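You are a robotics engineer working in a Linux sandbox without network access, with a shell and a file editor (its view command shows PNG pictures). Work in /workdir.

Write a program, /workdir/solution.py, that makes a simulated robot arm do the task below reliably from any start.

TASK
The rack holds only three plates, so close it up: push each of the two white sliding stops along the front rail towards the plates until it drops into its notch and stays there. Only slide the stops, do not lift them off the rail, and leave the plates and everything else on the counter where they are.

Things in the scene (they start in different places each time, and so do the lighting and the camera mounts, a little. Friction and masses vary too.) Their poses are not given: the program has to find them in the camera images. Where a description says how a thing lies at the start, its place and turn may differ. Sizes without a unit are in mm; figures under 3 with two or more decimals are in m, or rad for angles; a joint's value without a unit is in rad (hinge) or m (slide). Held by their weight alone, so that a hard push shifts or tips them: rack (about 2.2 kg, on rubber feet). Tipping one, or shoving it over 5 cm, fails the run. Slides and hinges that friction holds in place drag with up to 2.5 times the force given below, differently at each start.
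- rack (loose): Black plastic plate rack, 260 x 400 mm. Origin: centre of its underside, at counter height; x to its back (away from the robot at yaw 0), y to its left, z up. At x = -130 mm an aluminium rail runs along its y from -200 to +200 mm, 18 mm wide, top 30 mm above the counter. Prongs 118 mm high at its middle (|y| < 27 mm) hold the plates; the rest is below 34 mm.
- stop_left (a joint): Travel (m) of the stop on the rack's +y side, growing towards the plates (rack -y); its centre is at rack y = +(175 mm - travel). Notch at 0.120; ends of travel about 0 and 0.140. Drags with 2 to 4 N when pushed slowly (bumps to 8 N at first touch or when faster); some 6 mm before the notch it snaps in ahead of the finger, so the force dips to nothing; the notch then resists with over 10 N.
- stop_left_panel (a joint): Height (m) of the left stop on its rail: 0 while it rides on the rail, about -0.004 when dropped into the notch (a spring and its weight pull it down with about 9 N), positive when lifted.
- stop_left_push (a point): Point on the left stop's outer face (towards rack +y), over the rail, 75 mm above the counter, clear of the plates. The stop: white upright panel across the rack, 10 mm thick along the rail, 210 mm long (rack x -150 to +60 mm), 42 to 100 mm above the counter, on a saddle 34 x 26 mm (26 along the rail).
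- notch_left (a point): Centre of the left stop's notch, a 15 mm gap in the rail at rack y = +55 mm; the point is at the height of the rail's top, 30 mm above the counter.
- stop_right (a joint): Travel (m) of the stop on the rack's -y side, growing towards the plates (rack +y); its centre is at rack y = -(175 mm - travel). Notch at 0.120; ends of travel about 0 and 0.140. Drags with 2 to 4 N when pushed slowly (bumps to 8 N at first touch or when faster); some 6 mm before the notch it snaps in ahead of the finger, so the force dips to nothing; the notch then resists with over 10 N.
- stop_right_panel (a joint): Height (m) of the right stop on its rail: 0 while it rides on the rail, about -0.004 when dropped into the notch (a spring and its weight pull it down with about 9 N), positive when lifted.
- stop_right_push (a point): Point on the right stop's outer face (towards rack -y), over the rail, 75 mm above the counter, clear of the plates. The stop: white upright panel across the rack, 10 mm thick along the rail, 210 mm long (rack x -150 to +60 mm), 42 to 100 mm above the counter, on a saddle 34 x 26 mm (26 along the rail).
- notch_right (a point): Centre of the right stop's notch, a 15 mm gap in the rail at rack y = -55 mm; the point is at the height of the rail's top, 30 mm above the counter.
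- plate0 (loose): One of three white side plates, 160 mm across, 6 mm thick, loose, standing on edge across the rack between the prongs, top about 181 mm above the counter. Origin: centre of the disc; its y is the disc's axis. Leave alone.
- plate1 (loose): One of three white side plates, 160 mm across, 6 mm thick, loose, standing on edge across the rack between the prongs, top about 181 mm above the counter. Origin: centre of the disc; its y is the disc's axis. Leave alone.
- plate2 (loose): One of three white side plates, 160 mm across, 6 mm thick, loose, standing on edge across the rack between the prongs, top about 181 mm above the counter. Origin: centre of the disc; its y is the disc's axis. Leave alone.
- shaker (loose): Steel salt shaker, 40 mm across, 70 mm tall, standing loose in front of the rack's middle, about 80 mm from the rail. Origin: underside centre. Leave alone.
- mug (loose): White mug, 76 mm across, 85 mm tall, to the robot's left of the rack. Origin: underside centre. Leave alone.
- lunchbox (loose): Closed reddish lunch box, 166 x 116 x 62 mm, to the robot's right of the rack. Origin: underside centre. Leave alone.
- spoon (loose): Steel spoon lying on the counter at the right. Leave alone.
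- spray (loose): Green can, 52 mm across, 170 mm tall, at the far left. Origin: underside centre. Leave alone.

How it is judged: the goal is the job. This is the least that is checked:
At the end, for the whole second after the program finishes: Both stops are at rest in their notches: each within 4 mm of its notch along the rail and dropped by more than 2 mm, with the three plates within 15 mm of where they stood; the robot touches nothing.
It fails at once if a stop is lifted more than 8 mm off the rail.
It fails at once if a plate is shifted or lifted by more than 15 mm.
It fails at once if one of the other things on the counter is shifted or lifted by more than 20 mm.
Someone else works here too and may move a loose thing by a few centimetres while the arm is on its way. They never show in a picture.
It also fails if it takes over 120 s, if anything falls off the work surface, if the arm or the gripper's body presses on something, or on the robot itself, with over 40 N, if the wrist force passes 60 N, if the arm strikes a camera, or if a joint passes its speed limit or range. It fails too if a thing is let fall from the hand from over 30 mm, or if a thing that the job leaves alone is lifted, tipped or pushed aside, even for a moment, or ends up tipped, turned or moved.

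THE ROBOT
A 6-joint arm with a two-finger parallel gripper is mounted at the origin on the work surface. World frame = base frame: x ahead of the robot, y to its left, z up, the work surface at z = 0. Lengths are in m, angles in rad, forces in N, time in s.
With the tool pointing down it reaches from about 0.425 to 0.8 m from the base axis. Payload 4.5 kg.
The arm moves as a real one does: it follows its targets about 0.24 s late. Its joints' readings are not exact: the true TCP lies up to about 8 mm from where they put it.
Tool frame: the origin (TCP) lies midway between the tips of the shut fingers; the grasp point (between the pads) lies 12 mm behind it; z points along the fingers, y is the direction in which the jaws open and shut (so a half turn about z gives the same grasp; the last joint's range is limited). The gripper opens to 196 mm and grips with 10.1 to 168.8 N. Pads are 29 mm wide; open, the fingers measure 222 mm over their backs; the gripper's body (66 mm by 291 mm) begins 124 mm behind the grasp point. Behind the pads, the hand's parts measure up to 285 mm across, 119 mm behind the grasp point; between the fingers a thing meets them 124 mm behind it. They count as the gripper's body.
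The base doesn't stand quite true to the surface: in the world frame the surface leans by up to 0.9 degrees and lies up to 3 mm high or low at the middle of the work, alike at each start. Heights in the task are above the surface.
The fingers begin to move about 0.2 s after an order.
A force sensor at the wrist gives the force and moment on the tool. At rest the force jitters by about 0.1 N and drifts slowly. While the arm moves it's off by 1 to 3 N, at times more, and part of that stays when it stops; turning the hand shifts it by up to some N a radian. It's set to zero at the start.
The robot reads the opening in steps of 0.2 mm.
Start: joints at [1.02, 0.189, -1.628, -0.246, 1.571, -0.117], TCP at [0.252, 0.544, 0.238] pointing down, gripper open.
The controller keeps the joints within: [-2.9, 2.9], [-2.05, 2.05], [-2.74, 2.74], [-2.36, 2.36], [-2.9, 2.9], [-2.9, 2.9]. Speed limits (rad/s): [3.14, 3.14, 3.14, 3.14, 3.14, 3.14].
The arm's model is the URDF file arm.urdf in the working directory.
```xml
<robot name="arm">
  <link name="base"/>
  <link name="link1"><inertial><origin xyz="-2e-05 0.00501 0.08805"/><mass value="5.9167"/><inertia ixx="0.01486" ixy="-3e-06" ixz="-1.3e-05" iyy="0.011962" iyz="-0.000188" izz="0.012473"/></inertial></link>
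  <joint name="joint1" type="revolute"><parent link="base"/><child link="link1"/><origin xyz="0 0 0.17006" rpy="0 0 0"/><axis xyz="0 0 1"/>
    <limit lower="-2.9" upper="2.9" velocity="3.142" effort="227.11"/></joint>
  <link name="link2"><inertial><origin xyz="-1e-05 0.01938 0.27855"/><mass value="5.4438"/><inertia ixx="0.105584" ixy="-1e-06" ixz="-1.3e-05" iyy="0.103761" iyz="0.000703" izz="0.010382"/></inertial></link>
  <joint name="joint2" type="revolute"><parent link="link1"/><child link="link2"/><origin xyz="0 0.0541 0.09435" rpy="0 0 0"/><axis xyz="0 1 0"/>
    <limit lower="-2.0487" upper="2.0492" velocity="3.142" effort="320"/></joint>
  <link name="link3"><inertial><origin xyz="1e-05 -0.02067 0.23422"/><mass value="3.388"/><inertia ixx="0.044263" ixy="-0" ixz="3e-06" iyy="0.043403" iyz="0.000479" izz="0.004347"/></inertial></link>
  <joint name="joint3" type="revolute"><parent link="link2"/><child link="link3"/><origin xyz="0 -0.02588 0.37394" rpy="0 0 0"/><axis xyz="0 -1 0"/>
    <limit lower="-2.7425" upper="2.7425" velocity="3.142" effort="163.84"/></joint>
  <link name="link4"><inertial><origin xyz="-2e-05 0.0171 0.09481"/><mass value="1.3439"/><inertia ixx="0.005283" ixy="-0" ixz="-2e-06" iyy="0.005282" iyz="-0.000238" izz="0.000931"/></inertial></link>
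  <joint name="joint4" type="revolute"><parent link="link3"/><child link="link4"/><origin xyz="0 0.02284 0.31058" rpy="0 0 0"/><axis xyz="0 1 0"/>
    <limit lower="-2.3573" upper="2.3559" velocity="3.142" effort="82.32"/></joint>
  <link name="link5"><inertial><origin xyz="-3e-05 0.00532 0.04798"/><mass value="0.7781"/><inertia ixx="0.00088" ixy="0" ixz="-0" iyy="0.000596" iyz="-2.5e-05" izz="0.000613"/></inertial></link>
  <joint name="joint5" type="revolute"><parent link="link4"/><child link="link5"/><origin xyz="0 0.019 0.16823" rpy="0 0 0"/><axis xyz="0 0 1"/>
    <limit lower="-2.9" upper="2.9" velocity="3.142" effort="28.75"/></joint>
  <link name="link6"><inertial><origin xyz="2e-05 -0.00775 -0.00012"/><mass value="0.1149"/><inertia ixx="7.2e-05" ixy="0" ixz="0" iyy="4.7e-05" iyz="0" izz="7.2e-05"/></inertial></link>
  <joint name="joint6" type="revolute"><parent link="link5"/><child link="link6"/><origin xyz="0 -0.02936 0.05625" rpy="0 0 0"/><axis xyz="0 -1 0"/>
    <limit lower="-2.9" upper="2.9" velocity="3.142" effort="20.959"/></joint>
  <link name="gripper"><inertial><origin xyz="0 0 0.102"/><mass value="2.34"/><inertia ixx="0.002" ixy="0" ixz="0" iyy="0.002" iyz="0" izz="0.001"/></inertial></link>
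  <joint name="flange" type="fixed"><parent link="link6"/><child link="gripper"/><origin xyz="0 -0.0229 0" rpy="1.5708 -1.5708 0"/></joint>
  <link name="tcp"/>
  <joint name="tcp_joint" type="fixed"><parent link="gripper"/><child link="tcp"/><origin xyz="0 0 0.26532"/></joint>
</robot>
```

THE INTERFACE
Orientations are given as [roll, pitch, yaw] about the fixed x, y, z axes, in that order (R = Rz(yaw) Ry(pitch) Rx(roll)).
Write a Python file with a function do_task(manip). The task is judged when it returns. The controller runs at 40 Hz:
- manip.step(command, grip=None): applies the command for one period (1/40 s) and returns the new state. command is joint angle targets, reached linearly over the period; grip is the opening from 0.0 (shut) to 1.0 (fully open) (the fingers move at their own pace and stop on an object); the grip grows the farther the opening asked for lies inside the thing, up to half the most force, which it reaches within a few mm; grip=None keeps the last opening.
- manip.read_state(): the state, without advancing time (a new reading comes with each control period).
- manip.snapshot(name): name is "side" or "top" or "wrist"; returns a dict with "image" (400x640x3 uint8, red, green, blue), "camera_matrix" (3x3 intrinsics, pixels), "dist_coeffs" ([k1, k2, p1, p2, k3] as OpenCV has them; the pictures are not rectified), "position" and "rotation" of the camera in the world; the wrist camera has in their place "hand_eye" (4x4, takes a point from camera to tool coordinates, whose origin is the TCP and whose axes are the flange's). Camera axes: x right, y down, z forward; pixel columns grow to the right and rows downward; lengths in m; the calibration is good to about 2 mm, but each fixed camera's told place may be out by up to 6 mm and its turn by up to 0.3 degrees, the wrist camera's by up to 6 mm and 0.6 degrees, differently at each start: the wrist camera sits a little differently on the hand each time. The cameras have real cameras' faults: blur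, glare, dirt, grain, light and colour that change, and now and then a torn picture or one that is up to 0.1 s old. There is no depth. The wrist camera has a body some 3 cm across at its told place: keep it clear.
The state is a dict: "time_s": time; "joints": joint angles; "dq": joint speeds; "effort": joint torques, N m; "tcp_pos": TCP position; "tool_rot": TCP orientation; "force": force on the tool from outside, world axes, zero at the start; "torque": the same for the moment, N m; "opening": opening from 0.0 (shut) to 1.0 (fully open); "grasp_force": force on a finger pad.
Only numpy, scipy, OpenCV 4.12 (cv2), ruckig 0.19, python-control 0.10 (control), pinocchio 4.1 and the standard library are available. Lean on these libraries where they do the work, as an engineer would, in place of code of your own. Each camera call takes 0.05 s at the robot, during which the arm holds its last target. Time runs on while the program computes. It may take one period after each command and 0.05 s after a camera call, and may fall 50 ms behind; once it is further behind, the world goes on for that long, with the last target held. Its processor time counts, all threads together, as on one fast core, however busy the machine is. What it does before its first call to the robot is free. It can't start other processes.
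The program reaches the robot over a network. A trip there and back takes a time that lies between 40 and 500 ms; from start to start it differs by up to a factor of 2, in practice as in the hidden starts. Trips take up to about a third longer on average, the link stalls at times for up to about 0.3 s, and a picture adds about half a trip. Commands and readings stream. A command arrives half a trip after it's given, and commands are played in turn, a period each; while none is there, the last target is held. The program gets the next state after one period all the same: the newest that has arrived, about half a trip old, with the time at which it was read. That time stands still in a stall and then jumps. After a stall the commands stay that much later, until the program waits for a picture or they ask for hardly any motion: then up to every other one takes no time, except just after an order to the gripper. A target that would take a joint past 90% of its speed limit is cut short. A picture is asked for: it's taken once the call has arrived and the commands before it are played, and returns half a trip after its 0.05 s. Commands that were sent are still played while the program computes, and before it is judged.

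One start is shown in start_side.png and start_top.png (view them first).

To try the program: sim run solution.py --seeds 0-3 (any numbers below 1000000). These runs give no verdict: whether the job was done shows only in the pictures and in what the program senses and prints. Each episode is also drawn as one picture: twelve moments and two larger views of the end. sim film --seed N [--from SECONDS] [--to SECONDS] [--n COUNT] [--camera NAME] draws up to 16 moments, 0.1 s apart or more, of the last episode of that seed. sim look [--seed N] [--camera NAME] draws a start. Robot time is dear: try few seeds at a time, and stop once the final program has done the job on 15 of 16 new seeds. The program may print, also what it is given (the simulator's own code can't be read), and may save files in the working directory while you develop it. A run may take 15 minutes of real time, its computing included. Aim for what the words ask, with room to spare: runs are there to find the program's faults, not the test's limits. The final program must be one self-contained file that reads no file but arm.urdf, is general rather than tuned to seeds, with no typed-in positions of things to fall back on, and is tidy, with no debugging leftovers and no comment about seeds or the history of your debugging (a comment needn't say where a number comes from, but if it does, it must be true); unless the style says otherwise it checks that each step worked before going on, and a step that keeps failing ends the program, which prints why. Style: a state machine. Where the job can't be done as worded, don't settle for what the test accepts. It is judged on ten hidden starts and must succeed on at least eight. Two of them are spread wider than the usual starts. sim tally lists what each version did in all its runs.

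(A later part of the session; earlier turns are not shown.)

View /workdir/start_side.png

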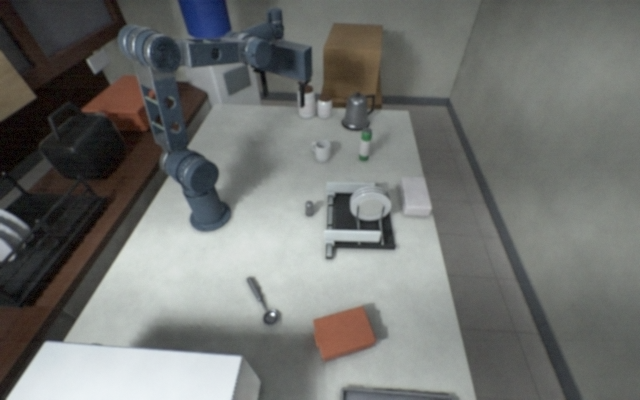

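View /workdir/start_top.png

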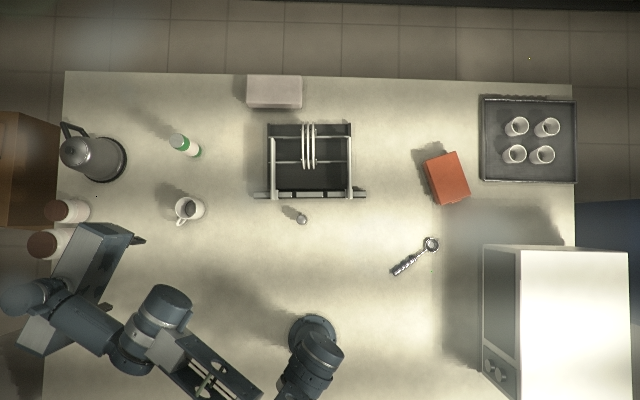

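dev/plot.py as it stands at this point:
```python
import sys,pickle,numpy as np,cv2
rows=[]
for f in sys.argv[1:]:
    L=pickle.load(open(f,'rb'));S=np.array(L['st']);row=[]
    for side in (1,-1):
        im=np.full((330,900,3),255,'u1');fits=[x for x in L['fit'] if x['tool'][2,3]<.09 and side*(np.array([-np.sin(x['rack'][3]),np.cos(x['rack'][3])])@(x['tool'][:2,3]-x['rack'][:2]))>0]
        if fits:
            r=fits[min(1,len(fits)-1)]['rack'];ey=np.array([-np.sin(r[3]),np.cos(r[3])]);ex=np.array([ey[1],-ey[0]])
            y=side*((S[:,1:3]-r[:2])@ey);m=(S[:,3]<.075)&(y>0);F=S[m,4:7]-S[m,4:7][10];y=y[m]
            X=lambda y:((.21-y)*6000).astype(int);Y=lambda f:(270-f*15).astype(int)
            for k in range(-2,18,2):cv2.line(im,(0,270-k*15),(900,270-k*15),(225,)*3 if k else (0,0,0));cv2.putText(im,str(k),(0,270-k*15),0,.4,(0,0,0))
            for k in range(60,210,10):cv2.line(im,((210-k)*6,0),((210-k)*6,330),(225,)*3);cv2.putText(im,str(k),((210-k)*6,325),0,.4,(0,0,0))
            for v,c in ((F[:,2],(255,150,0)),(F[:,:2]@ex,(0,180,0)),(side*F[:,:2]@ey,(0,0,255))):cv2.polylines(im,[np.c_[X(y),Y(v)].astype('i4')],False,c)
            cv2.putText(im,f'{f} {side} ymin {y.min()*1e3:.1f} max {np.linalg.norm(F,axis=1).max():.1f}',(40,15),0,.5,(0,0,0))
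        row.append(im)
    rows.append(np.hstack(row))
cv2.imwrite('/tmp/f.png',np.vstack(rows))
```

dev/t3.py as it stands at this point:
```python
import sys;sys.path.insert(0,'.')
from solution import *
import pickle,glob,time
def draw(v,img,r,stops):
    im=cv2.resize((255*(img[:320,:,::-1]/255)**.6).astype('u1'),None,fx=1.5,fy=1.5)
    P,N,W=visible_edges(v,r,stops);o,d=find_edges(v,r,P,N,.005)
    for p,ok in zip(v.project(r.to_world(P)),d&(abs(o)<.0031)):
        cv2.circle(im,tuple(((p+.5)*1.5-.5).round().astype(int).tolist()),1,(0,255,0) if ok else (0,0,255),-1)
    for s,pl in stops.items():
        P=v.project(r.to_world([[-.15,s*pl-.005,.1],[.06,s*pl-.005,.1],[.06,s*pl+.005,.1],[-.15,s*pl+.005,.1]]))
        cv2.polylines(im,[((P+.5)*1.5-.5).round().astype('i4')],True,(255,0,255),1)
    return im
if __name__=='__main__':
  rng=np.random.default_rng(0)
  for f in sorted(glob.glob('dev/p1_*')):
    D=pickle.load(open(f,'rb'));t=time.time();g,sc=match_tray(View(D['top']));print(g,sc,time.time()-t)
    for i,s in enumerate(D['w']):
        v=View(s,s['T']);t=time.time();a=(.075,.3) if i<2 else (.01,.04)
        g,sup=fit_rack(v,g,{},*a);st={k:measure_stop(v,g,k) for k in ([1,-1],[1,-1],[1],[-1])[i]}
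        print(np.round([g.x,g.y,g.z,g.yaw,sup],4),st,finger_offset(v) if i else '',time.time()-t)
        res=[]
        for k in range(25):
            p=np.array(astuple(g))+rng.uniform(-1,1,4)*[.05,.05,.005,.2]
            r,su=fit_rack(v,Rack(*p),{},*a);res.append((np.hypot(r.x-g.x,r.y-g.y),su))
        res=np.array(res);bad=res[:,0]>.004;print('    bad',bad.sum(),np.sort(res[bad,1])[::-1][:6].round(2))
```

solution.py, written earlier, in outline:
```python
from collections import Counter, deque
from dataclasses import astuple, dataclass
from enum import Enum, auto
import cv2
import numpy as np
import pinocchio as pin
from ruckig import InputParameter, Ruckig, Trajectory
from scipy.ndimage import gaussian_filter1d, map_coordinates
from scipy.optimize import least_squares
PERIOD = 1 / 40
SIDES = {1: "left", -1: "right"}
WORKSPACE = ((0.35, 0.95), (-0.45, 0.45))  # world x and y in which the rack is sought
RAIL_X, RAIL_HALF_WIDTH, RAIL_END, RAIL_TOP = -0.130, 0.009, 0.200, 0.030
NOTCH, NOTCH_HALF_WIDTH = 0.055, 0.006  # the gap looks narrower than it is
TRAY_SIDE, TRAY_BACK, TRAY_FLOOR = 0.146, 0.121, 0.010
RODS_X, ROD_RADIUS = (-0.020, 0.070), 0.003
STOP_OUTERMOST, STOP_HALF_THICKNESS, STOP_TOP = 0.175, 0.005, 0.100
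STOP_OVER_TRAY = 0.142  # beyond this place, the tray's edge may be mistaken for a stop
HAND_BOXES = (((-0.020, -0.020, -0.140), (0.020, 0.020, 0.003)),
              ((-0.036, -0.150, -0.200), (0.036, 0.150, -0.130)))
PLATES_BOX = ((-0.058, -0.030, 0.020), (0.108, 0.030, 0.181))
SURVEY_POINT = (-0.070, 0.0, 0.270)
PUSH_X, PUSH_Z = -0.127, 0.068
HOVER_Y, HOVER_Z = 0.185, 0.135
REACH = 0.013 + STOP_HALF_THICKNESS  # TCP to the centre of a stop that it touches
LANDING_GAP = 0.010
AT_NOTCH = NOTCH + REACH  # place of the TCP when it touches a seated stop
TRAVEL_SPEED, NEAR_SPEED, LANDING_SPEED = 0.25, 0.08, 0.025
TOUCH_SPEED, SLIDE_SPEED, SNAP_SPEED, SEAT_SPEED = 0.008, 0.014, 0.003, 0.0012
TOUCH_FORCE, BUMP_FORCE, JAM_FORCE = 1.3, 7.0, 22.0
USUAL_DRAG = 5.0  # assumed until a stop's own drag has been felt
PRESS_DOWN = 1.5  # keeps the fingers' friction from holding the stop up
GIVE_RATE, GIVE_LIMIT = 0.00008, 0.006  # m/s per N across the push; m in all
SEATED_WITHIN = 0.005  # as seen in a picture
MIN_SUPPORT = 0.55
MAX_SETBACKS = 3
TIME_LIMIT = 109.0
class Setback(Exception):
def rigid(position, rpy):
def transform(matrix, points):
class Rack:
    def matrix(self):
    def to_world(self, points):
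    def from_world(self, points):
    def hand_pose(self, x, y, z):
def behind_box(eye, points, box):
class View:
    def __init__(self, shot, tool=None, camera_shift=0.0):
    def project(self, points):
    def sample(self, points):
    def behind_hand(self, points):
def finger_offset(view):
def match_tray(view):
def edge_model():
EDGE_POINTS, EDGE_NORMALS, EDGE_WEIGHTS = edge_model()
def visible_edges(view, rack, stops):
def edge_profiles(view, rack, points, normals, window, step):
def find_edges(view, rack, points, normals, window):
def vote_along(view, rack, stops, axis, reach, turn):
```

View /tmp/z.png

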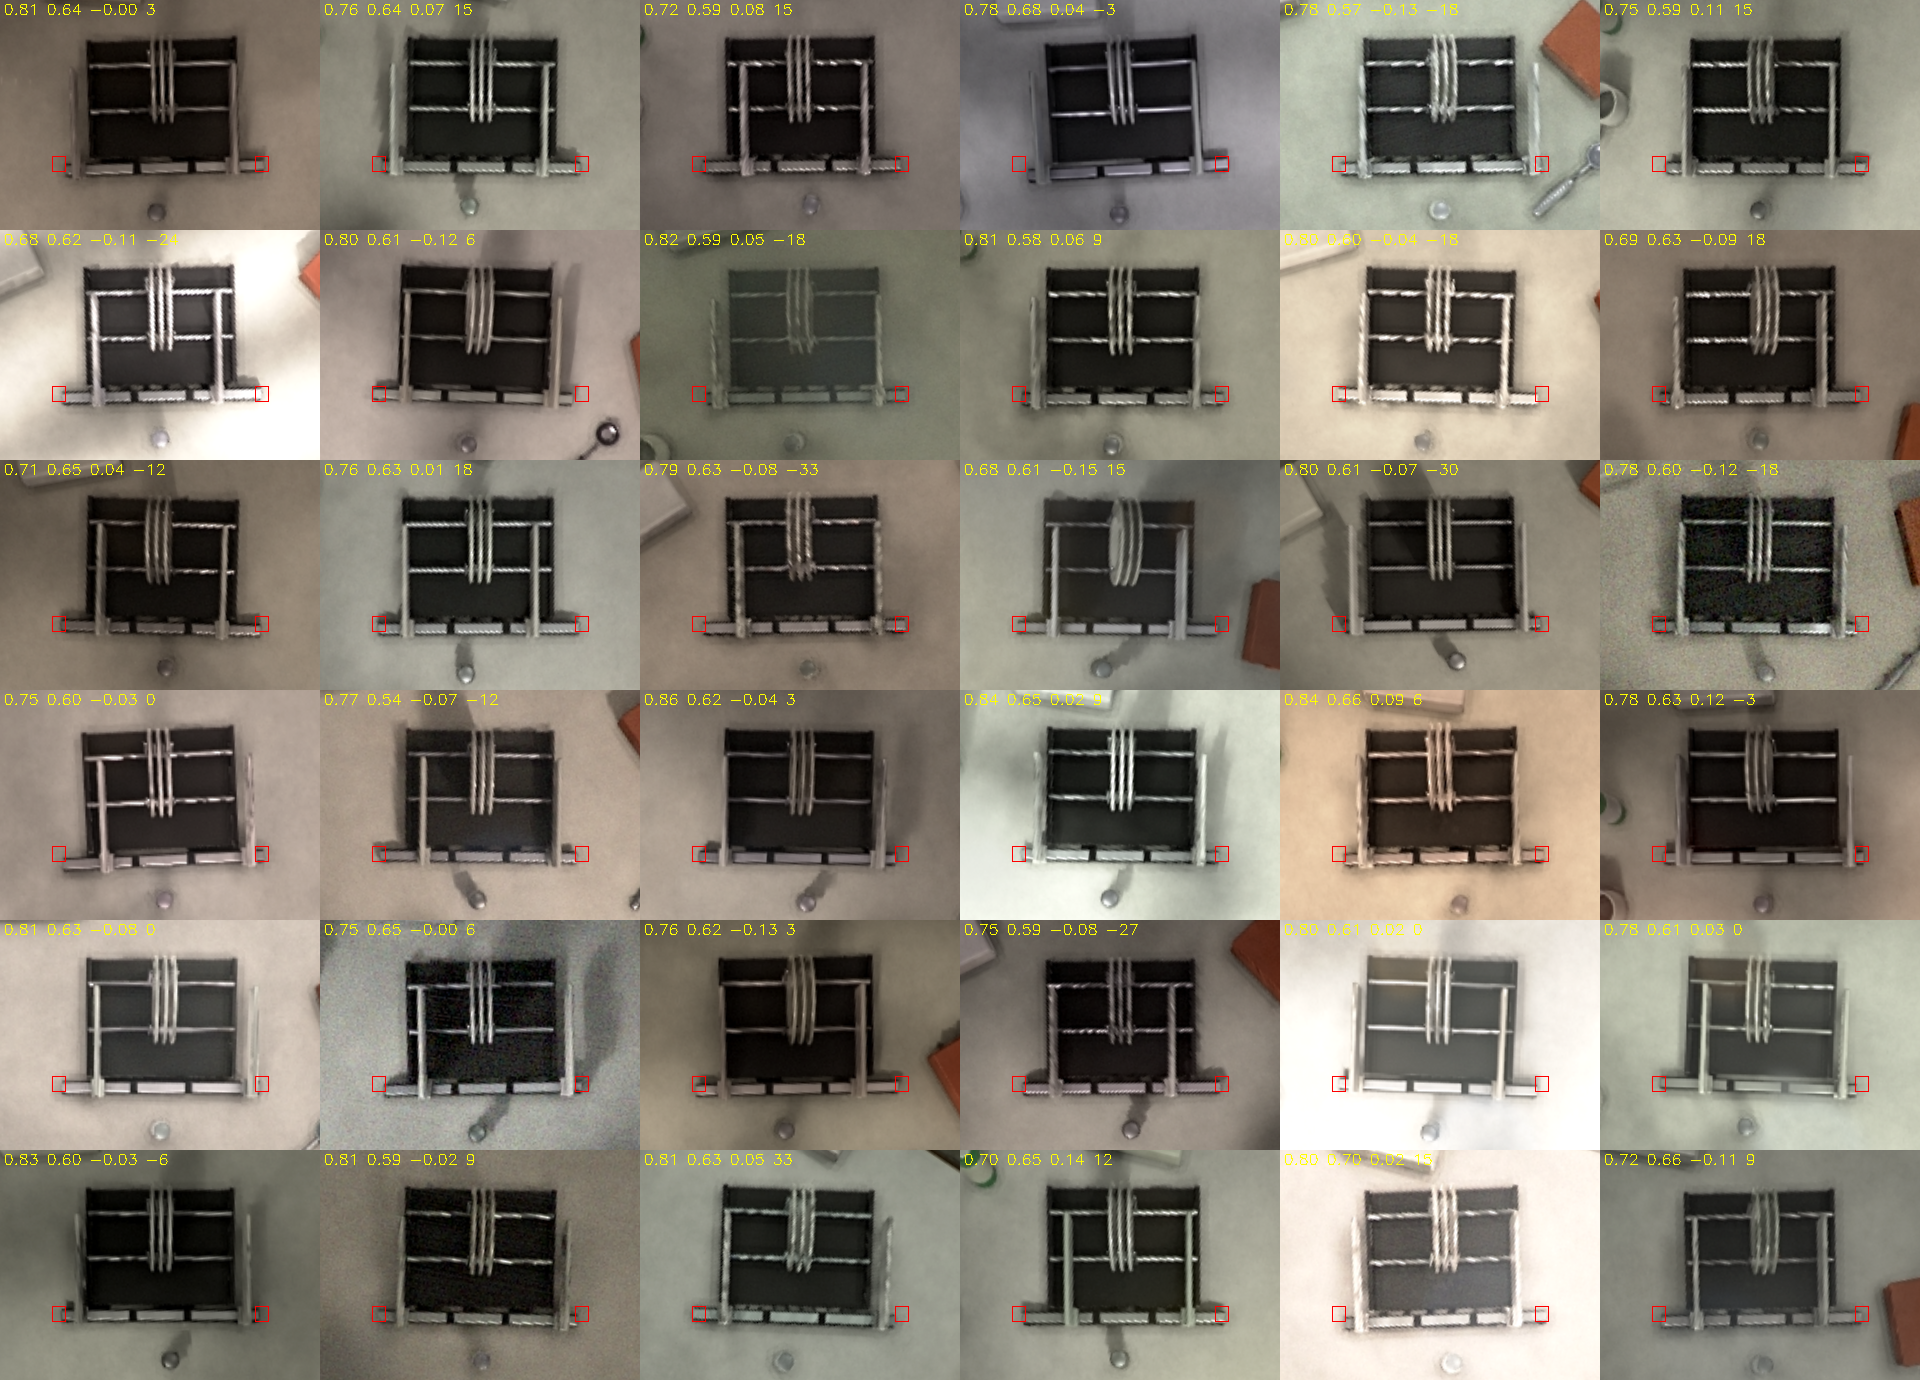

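```bash
cd /workdir; sim run solution.py --seeds 100-105
```

```text
seed 100: ran (70.39 s, 0.33 s of it while the program computed)
  peaks (forces smoothed over 0.04 s; joint_speed as a share of its limit): {'wrist_N': 10.05, 'joint_speed': 0.23}
  printed:
    [ 36.5 s] seated: left stop seen +0.0 mm from its notch
    [ 65.4 s] seated: right stop seen -0.5 mm from its notch
    [ 68.8 s] done: left stop seen +0.3 mm from its notch, right stop seen -0.5 mm from its notch
seed 101: ran (68.98 s, 0.34 s of it while the program computed)
  peaks (forces smoothed over 0.04 s; joint_speed as a share of its limit): {'wrist_N': 9.4, 'joint_speed': 0.22}
  printed:
    [ 35.1 s] seated: left stop seen -0.2 mm from its notch
    [ 63.5 s] seated: right stop seen +0.3 mm from its notch
    [ 67.3 s] done: left stop seen +0.3 mm from its notch, right stop seen +0.5 mm from its notch
seed 102: ran (68.98 s, 0.38 s of it while the program computed)
  peaks (forces smoothed over 0.04 s; joint_speed as a share of its limit): {'wrist_N': 9.54, 'joint_speed': 0.23}
  printed:
    [ 30.9 s] seated: left stop seen +0.8 mm from its notch
    [ 64.0 s] seated: right stop seen -4.0 mm from its notch
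    [ 67.4 s] done: left stop seen +1.0 mm from its notch, right stop seen -1.0 mm from its notch
seed 103: ran (70.23 s, 0.36 s of it while the program computed)
  peaks (forces smoothed over 0.04 s; joint_speed as a share of its limit): {'wrist_N': 11.47, 'joint_speed': 0.2}
  printed:
    [ 36.8 s] seated: left stop seen +0.5 mm from its notch
    [ 65.1 s] seated: right stop seen -0.7 mm from its notch
    [ 68.6 s] done: left stop seen +2.0 mm from its notch, right stop seen -0.2 mm from its notch
seed 104: ran (68.2 s, 0.39 s of it while the program computed)
  peaks (forces smoothed over 0.04 s; joint_speed as a share of its limit): {'wrist_N': 10.97, 'joint_speed': 0.24}
  printed:
    [ 34.3 s] seated: left stop seen +0.3 mm from its notch
    [ 62.8 s] seated: right stop seen -1.0 mm from its notch
    [ 66.5 s] done: left stop seen +0.5 mm from its notch, right stop seen -1.0 mm from its notch
seed 105: ran (73.49 s, 0.33 s of it while the program computed)
  peaks (forces smoothed over 0.04 s; joint_speed as a share of its limit): {'wrist_N': 10.41, 'joint_speed': 0.23}
  printed:
    [ 39.5 s] seated: left stop seen -0.2 mm from its notch
    [ 68.1 s] seated: right stop seen -0.7 mm from its notch
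    [ 71.8 s] done: left stop seen +0.5 mm from its notch, right stop seen +0.3 mm from its notch
seed 100 drawn, picture: /workdir/pics/film_21_100.png
seed 101 drawn, picture: /workdir/pics/film_21_101.png
seed 102 drawn, picture: /workdir/pics/film_21_102.png
seed 103 drawn, picture: /workdir/pics/film_21_103.png
seed 104 drawn, picture: /workdir/pics/film_21_104.png
seed 105 drawn, picture: /workdir/pics/film_21_105.png
6 run
```

View /workdir/pics/film_21_102.png

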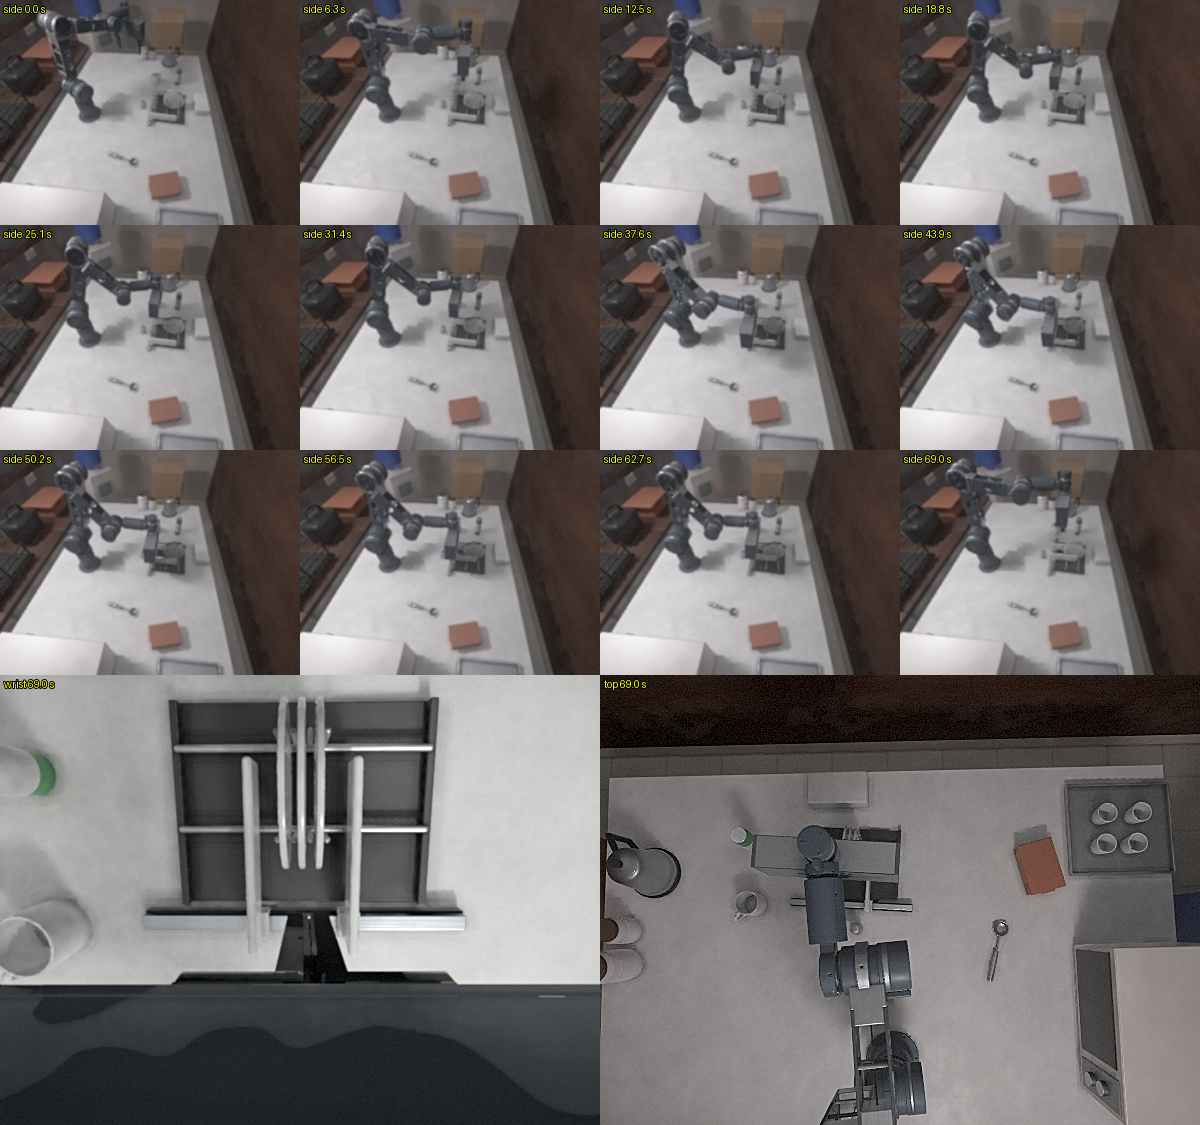

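```bash
cd /workdir; sim run solution.py --seeds 106-110 | grep -v drawn
```

```text
seed 106: ran (67.62 s, 0.34 s of it while the program computed)
  peaks (forces smoothed over 0.04 s; joint_speed as a share of its limit): {'wrist_N': 11.7, 'joint_speed': 0.2}
  printed:
    [ 31.6 s] seated: left stop seen -0.2 mm from its notch
    [ 62.6 s] seated: right stop seen +0.3 mm from its notch
    [ 66.0 s] done: left stop seen +2.0 mm from its notch, right stop seen -1.0 mm from its notch
seed 107: ran (66.2 s, 0.33 s of it while the program computed)
  peaks (forces smoothed over 0.04 s; joint_speed as a share of its limit): {'wrist_N': 11.08, 'joint_speed': 0.2}
  printed:
    [ 31.8 s] seated: left stop seen -1.2 mm from its notch
    [ 60.9 s] seated: right stop seen -0.2 mm from its notch
    [ 64.6 s] done: left stop seen -1.0 mm from its notch, right stop seen +1.3 mm from its notch
seed 108: ran (66.04 s, 0.33 s of it while the program computed)
  peaks (forces smoothed over 0.04 s; joint_speed as a share of its limit): {'wrist_N': 10.86, 'joint_speed': 0.2}
  printed:
    [ 33.1 s] seated: left stop seen -0.2 mm from its notch
    [ 60.5 s] seated: right stop seen -0.5 mm from its notch
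    [ 64.4 s] done: left stop seen +1.0 mm from its notch, right stop seen -0.5 mm from its notch
seed 109: ran (65.82 s, 0.33 s of it while the program computed)
  peaks (forces smoothed over 0.04 s; joint_speed as a share of its limit): {'wrist_N': 10.61, 'joint_speed': 0.23}
  printed:
    [ 35.4 s] seated: left stop seen +0.8 mm from its notch
    [ 61.0 s] seated: right stop seen -4.5 mm from its notch
    [ 64.3 s] done: left stop seen +2.3 mm from its notch, right stop seen -1.7 mm from its notch
seed 110: ran (69.7 s, 0.38 s of it while the program computed)
  peaks (forces smoothed over 0.04 s; joint_speed as a share of its limit): {'wrist_N': 11.38, 'joint_speed': 0.21}
  printed:
    [ 36.6 s] seated: left stop seen +0.3 mm from its notch
    [ 64.7 s] seated: right stop seen -1.2 mm from its notch
    [ 68.1 s] done: left stop seen +1.0 mm from its notch, right stop seen -0.2 mm from its notch
5 run
```

```bash
cd /workdir; mv dev/log_* dev/old; cat solution.py dev/hook.py > dev/run.py; sim run dev/run.py --seeds 109 | awk '/^ +stop/{printf " | %s",$2" "$3;next}{printf "\n%s",$0}'; python3 dev/plot.py dev/log_*
cat > dev/t10.py <<'E'
import sys;sys.path.insert(0,'.');sys.path.insert(0,'dev')
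from t3 import *
L=pickle.load(open(glob.glob('dev/log_*')[0],'rb'));o=[]
for F in L['fit'][-3:-1]:
    s=L['shots'][F['shot']];o.append(draw(View(s,F['tool'],F['shift']),s['image'],Rack(*F['rack']),F['stops'])[:,:900])
cv2.imwrite('/tmp/z.png',np.vstack([np.hstack(o),cv2.imread('/tmp/f.png')]))
E
python3 dev/t10.py
```

View /tmp/z.png

```text

seed 109: ran (65.82 s, 0.33 s of it while the program computed)
  peaks (forces smoothed over 0.04 s; joint_speed as a share of its limit): {'wrist_N': 10.61, 'joint_speed': 0.23}
  printed:
      t=5.7 rack 619.6 127.5 0.9 -6.6 sup 0.94 tcp [-74.2  -3.8 269.1] F [0.4 0.8 0.1] | 1 None
      t=8.4 rack 617.9 133.5 4.1 -6.3 sup 0.96 tcp [-123.7  179.9  130.8] F [0.5 0.3 0.2] | 1 None | 1 None
      t=12.9 rack 617.6 135.2 4.7 -6.5 sup 0.95 tcp [-127.2  200.9   63.3] F [0.6 0.6 0.5] | 1 None | 1 89.5
      t=23.8 rack 617.5 131.0 -0.1 -6.7 sup 0.96 tcp [-127.   108.8   69. ] F [3.1 8.9 2.8] | 1 92.8 | 1 55.5
      t=35.4 rack 617.7 130.5 -0.8 -6.8 sup 0.86 tcp [-127.4   79.4   67.7] F [0.7 0.4 0.2] | 1 55.8
    [ 35.4 s] seated: left stop seen +0.8 mm from its notch | -1 97.8
      t=39.1 rack 621.6 126.2 1.8 -6.9 sup 1.00 tcp [-131.2 -181.2  133.2] F [0.8 1.1 0.2] | -1 94.5 | -1 93.0
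      t=44.3 rack 621.4 127.8 1.5 -6.8 sup 0.97 tcp [-126.7 -124.    66.6] F [0.6 0.7 0.1] | -1 94.5 | -1 86.8
      t=49.2 rack 621.3 128.3 1.2 -6.8 sup 1.00 tcp [-126.5 -105.1   66.8] F [-1.8 -6.3  2.9] | -1 87.3 | -1 53.0
      t=61.0 rack 619.6 126.6 -3.9 -6.8 sup 0.98 tcp [-125.9  -76.4   70.8] F [0.7 1.2 0.1] | -1 50.5
    [ 61.0 s] seated: right stop seen -4.5 mm from its notch
      t=64.3 rack 619.6 127.5 0.7 -6.6 sup 0.97 tcp [-69.9  -0.8 269.2] F [0.7 1.  0.2] | 1 57.3 | -1 53.3
    [ 64.3 s] done: left stop seen +2.3 mm from its notch, right stop seen -1.7 mm from its notch
    dev/log_17992229922.pkl shift -0.005250000000000032
seed 109 drawn, picture: /workdir/pics/film_27_109.png
1 run
```

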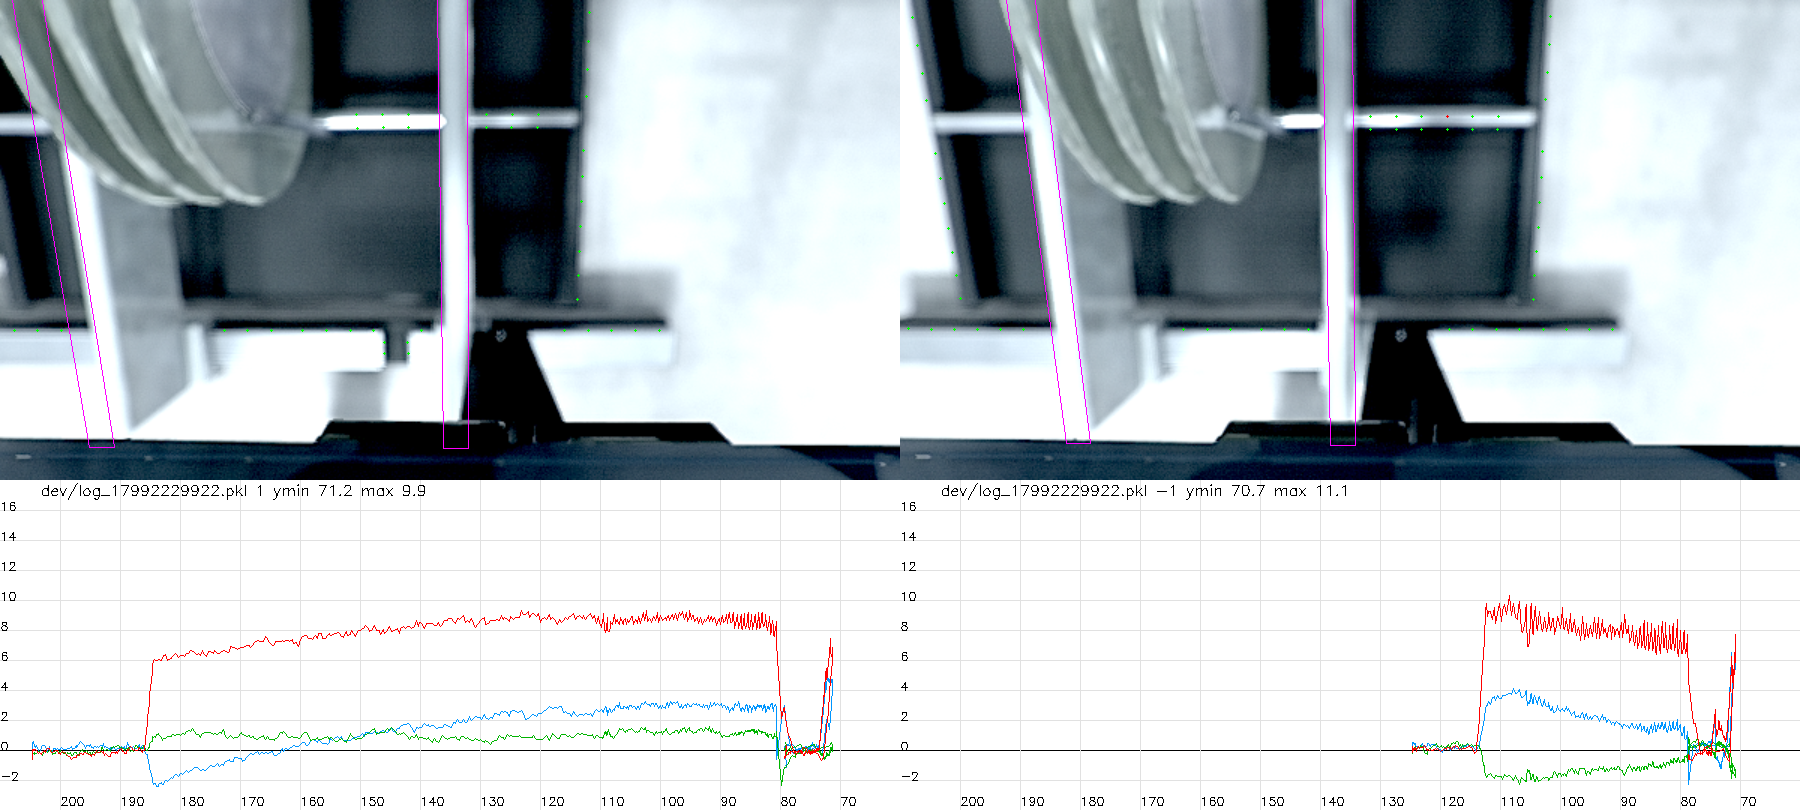

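```bash
cd /workdir; sim run solution.py --seeds 111-115 | grep -v drawn; sim tally solution.py; python3 - <<'E'
import cv2,glob,numpy as np
o=[]
for s in range(100,116):
    f=sorted(glob.glob(f'pics/film_*_{s}.png'))[0];im=cv2.imread(f)
    t=np.hstack([im[675:1005,100:510],cv2.resize(np.vstack([im[40:205,100:230],im[490:655,1000:1130]]),None,fx=1,fy=1)]);cv2.putText(t,str(s),(5,40),0,.7,(0,0,255),2);o.append(t)
cv2.imwrite('/tmp/z.png',np.vstack([np.hstack(o[i:i+4]) for i in range(0,16,4)]))
E
```

View /tmp/z.png

```text
seed 111: ran (70.24 s, 0.35 s of it while the program computed)
  peaks (forces smoothed over 0.04 s; joint_speed as a share of its limit): {'wrist_N': 12.86, 'joint_speed': 0.21}
  printed:
    [ 36.5 s] seated: left stop seen -0.5 mm from its notch
    [ 65.3 s] seated: right stop seen -1.2 mm from its notch
    [ 68.7 s] done: left stop seen +1.5 mm from its notch, right stop seen +0.0 mm from its notch
seed 112: ran (71.69 s, 0.23 s of it while the program computed)
  peaks (forces smoothed over 0.04 s; joint_speed as a share of its limit): {'wrist_N': 11.01, 'joint_speed': 0.25}
  printed:
    [ 38.4 s] seated: left stop seen -0.2 mm from its notch
    [ 66.4 s] seated: right stop seen -0.5 mm from its notch
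    [ 70.0 s] done: left stop seen +0.8 mm from its notch, right stop seen -0.5 mm from its notch
seed 113: ran (61.42 s, 0.25 s of it while the program computed)
  peaks (forces smoothed over 0.04 s; joint_speed as a share of its limit): {'wrist_N': 12.9, 'joint_speed': 0.2}
  printed:
    [ 30.6 s] seated: left stop seen +1.0 mm from its notch
    [ 56.5 s] seated: right stop seen -2.0 mm from its notch
    [ 59.9 s] done: left stop seen +1.8 mm from its notch, right stop seen -1.0 mm from its notch
seed 114: ran (72.42 s, 0.22 s of it while the program computed)
  peaks (forces smoothed over 0.04 s; joint_speed as a share of its limit): {'wrist_N': 12.31, 'joint_speed': 0.2}
  printed:
    [ 39.1 s] seated: left stop seen -0.5 mm from its notch
    [ 67.0 s] seated: right stop seen -1.2 mm from its notch
    [ 70.7 s] done: left stop seen +2.0 mm from its notch, right stop seen -1.2 mm from its notch
seed 115: ran (75.21 s, 0.33 s of it while the program computed)
  peaks (forces smoothed over 0.04 s; joint_speed as a share of its limit): {'wrist_N': 11.76, 'joint_speed': 0.2}
  printed:
    [ 37.6 s] seated: left stop seen -1.0 mm from its notch
    [ 70.2 s] seated: right stop seen -1.0 mm from its notch
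    [ 73.6 s] done: left stop seen +1.0 mm from its notch, right stop seen +0.0 mm from its notch
5 run
version 1, dev/probe0.py: 1 runs, on seeds 1; peak wrist force 0 N, highest fall 0 mm, largest shift of a thing to be left alone 0 mm
version 2, dev/probe1.py: 2 runs, on seeds 1,6; peak wrist force 1 N, highest fall 0 mm, largest shift of a thing to be left alone 0 mm
version 3, dev/run.py: 2 runs, on seeds 1,6; peak wrist force 20 N, highest fall 0 mm, largest shift of a thing to be left alone 4 mm
version 4, dev/run.py: 4 runs, on seeds 1-2,4,6; peak wrist force 18 N, highest fall 0 mm, largest shift of a thing to be left alone 4 mm
version 5, dev/run.py: 5 runs, on seeds 2-3,5,7-8; peak wrist force 13 N, highest fall 0 mm, largest shift of a thing to be left alone 4 mm
version 6, dev/run.py: 1 runs, on seeds 9; peak wrist force 10 N, highest fall 0 mm, largest shift of a thing to be left alone 4 mm
version 7, solution.py as it stands: 16 runs, on seeds 100-115; peak wrist force 13 N, highest fall 0 mm, largest shift of a thing to be left alone 4 mm
version 8, dev/run.py: 1 runs, on seeds 109; peak wrist force 11 N, highest fall 0 mm, largest shift of a thing to be left alone 4 mm
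```

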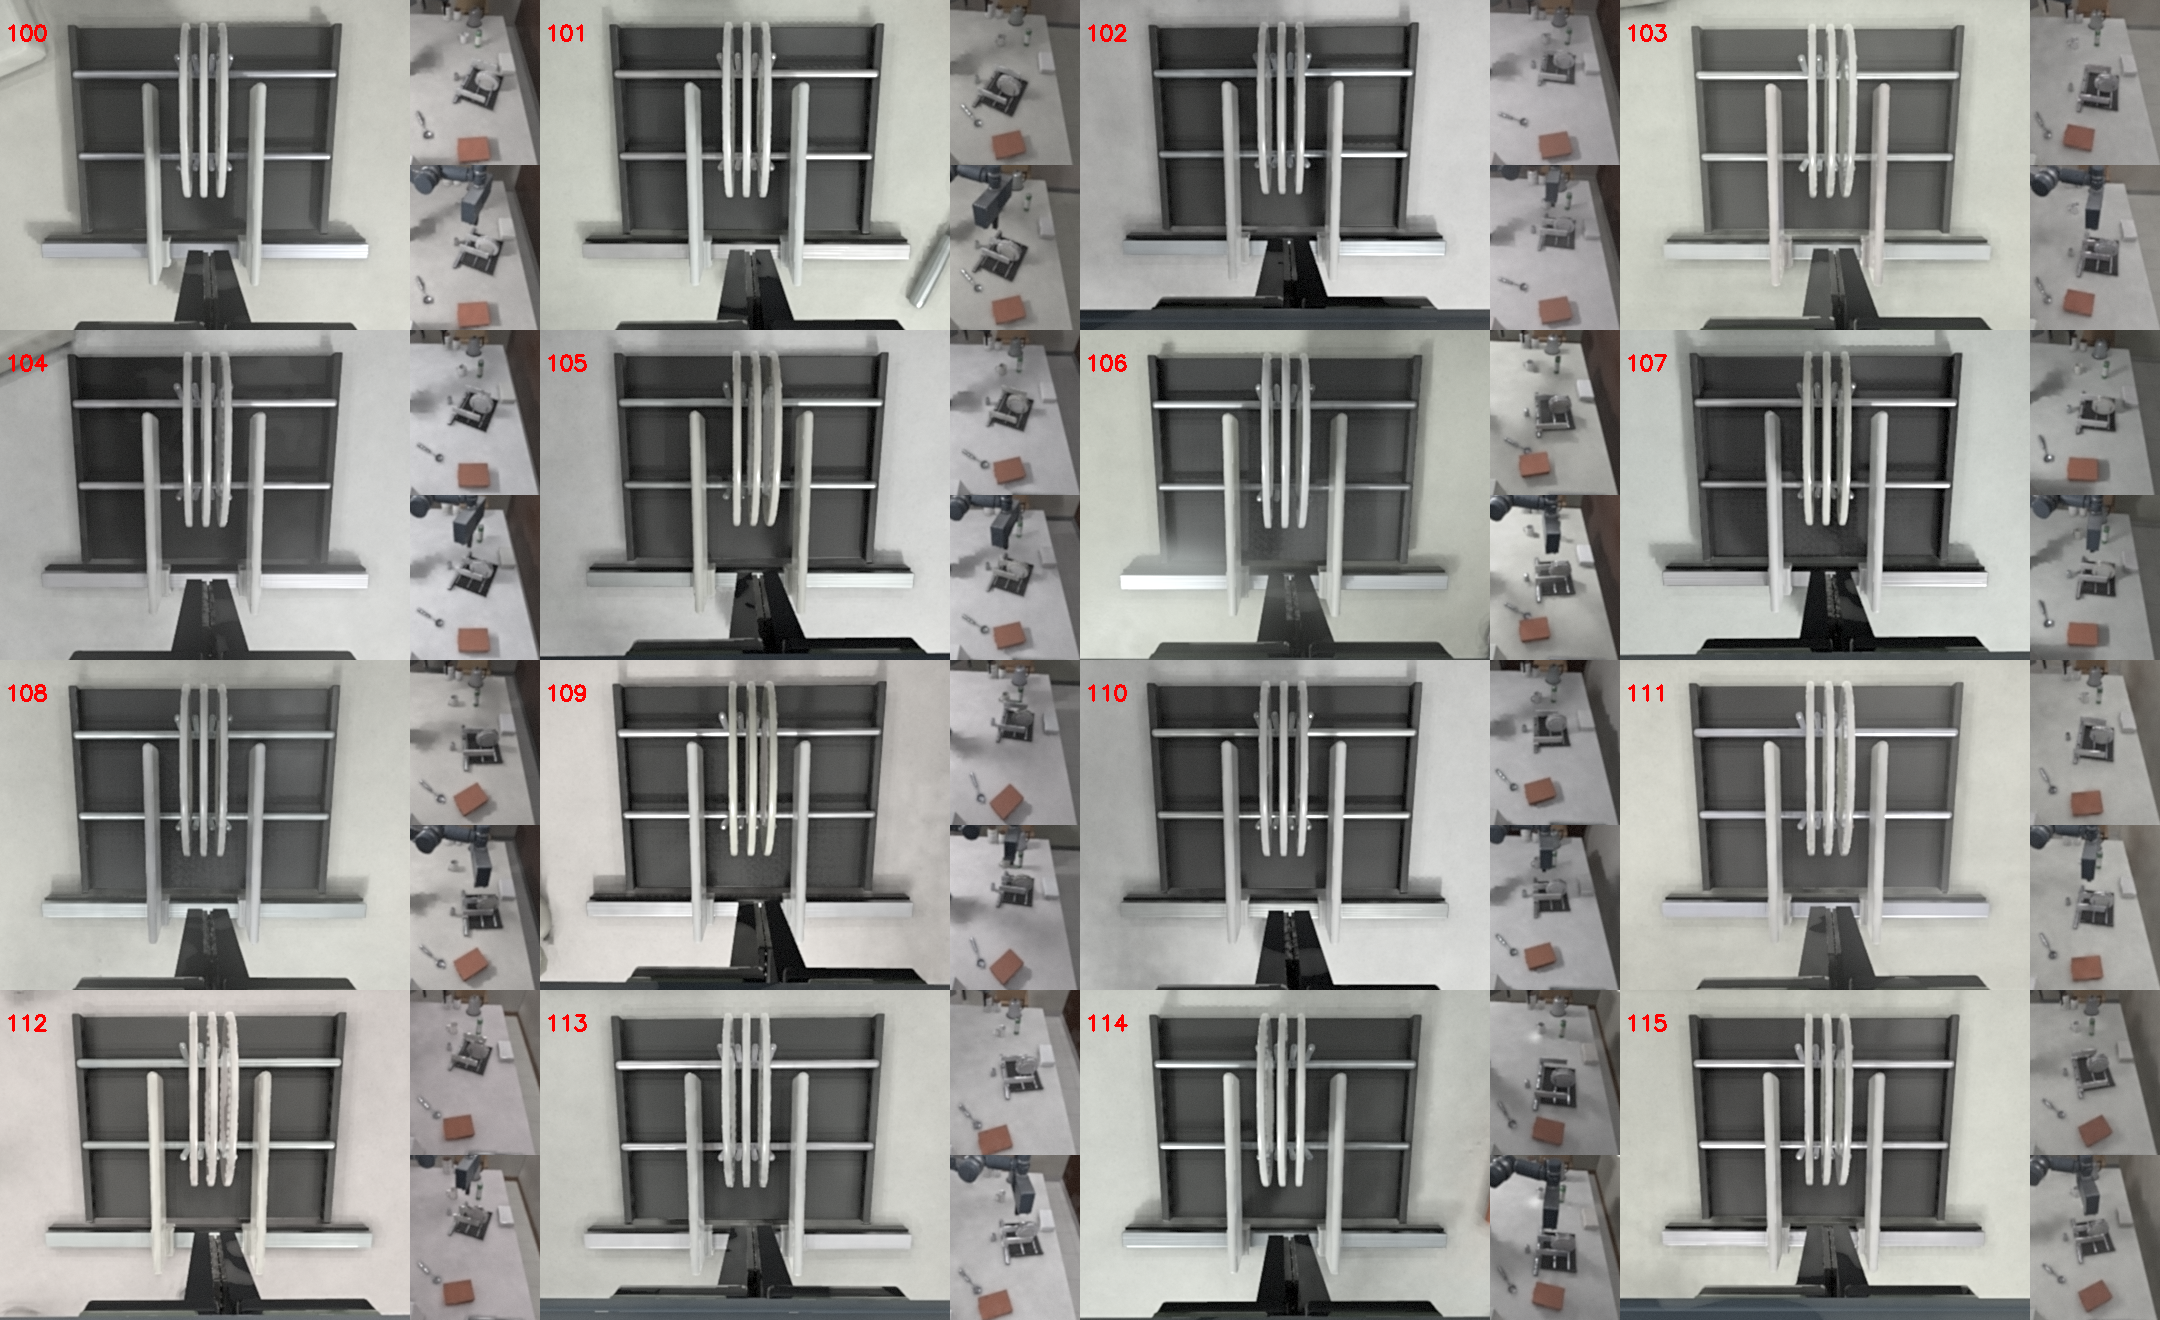

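```bash
cd /workdir; cat > dev/t11.py <<'E'
import sys;sys.path.insert(0,'.')
from solution import *
import pickle,glob
out=[]
for f in glob.glob('dev/log_*')+sorted(glob.glob('dev/old/log_17992222*'))+glob.glob('dev/old/log_17992223*'):
    L=pickle.load(open(f,'rb'));ims=[];pk=[]
    r=Rack(*L['fit'][0]['rack']);r2=Rack(*L['fit'][-1]['rack'])
    for F in (L['fit'][0],L['fit'][-1]):
        v=View(L['shots'][F['shot']],F['tool'],F['shift'])
        A,B=np.meshgrid(np.arange(.14,-.16,-.0005),np.arange(.15,-.15,-.0005),indexing='ij')
        ims.append(np.nan_to_num(v.sample(r.to_world(np.stack([A,B,0*A+.14],-1)))))
        x,y=np.meshgrid(np.linspace(.01,.04,10),np.arange(-.03,.03,.0002),indexing='ij')
        p=gaussian_filter1d(v.sample(r.to_world(np.stack([x,y,0*x+.179],-1))).mean(0),8)
        from scipy.signal import find_peaks
        pk.append((y[0,find_peaks(p,prominence=15)[0]]*1e3).round(1))
    print('rack shift mm',(r.from_world((r2.x,r2.y,r2.z))[:2]*1e3).round(1),'deg',round(np.degrees(r2.yaw-r.yaw),2),'plate tops',*pk)
    out.append(np.dstack([ims[1],ims[1],ims[0]]).astype('u1'))
cv2.imwrite('/tmp/z.png',np.vstack([np.hstack(out[:3]),np.hstack(out[3:6])]))
E
python3 dev/t11.py; rm -rf __pycache__
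```

View /tmp/z.png

```text
rack shift mm [ 0. -0.] deg -0.03 plate tops [-11.6   4.   19.6] [-15.2   0.6  16.2]
rack shift mm [-0.6 -0.7] deg -0.25 plate tops [-13.8   1.6  17. ] [-14.2   1.4  16.8]
rack shift mm [-0.2 -0.1] deg -0.08 plate tops [-15.2   0.4  16. ] [-15.2   0.6  16.2]
rack shift mm [ 0.  -0.7] deg 0.1 plate tops [-12.8   2.8  18.4] [-16.4  -0.8  14.8]
rack shift mm [-0.1  0.6] deg 0.14 plate tops [-12.4   3.2  19. ] [-16.   -0.2  15.4]
rack shift mm [-0.3 -0.3] deg 0.03 plate tops [-13.2   2.   17.8] [-13.    2.4  17.8]
```

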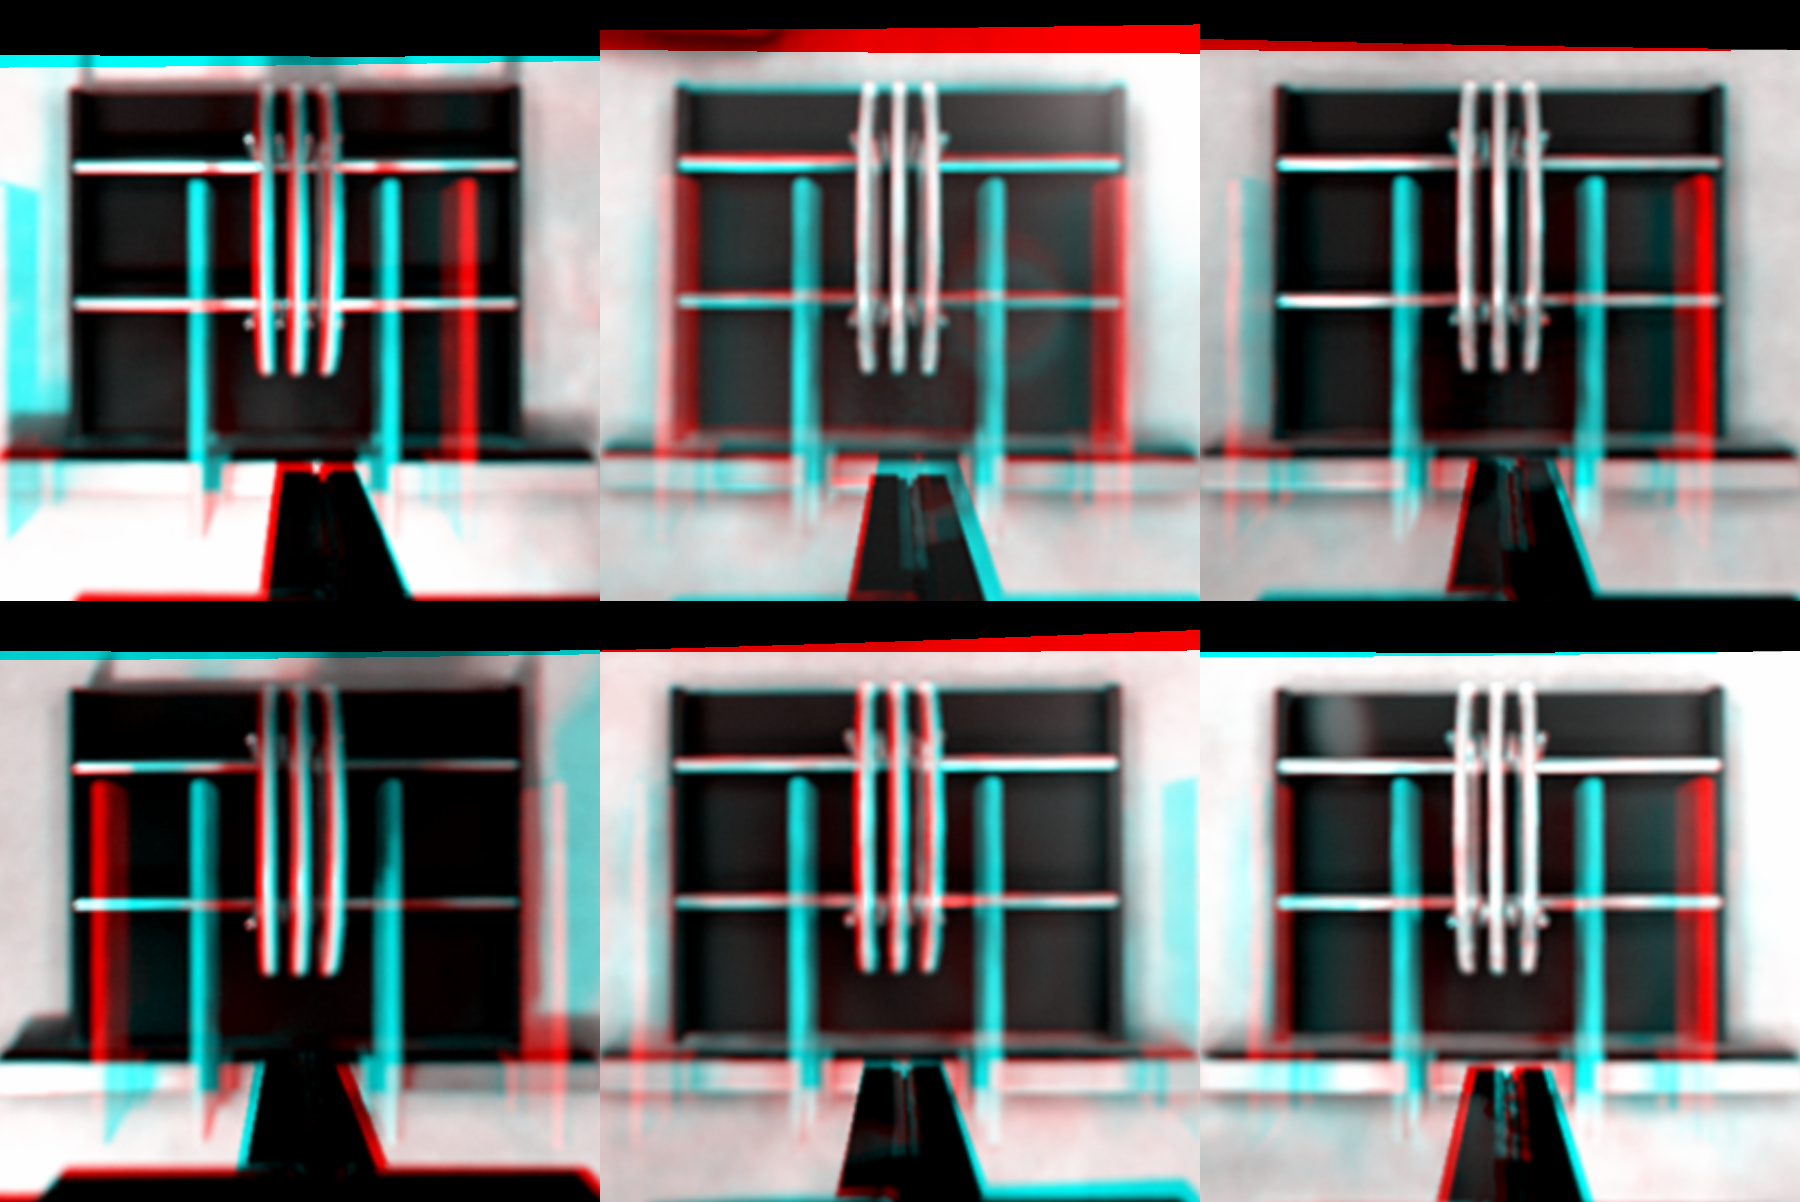

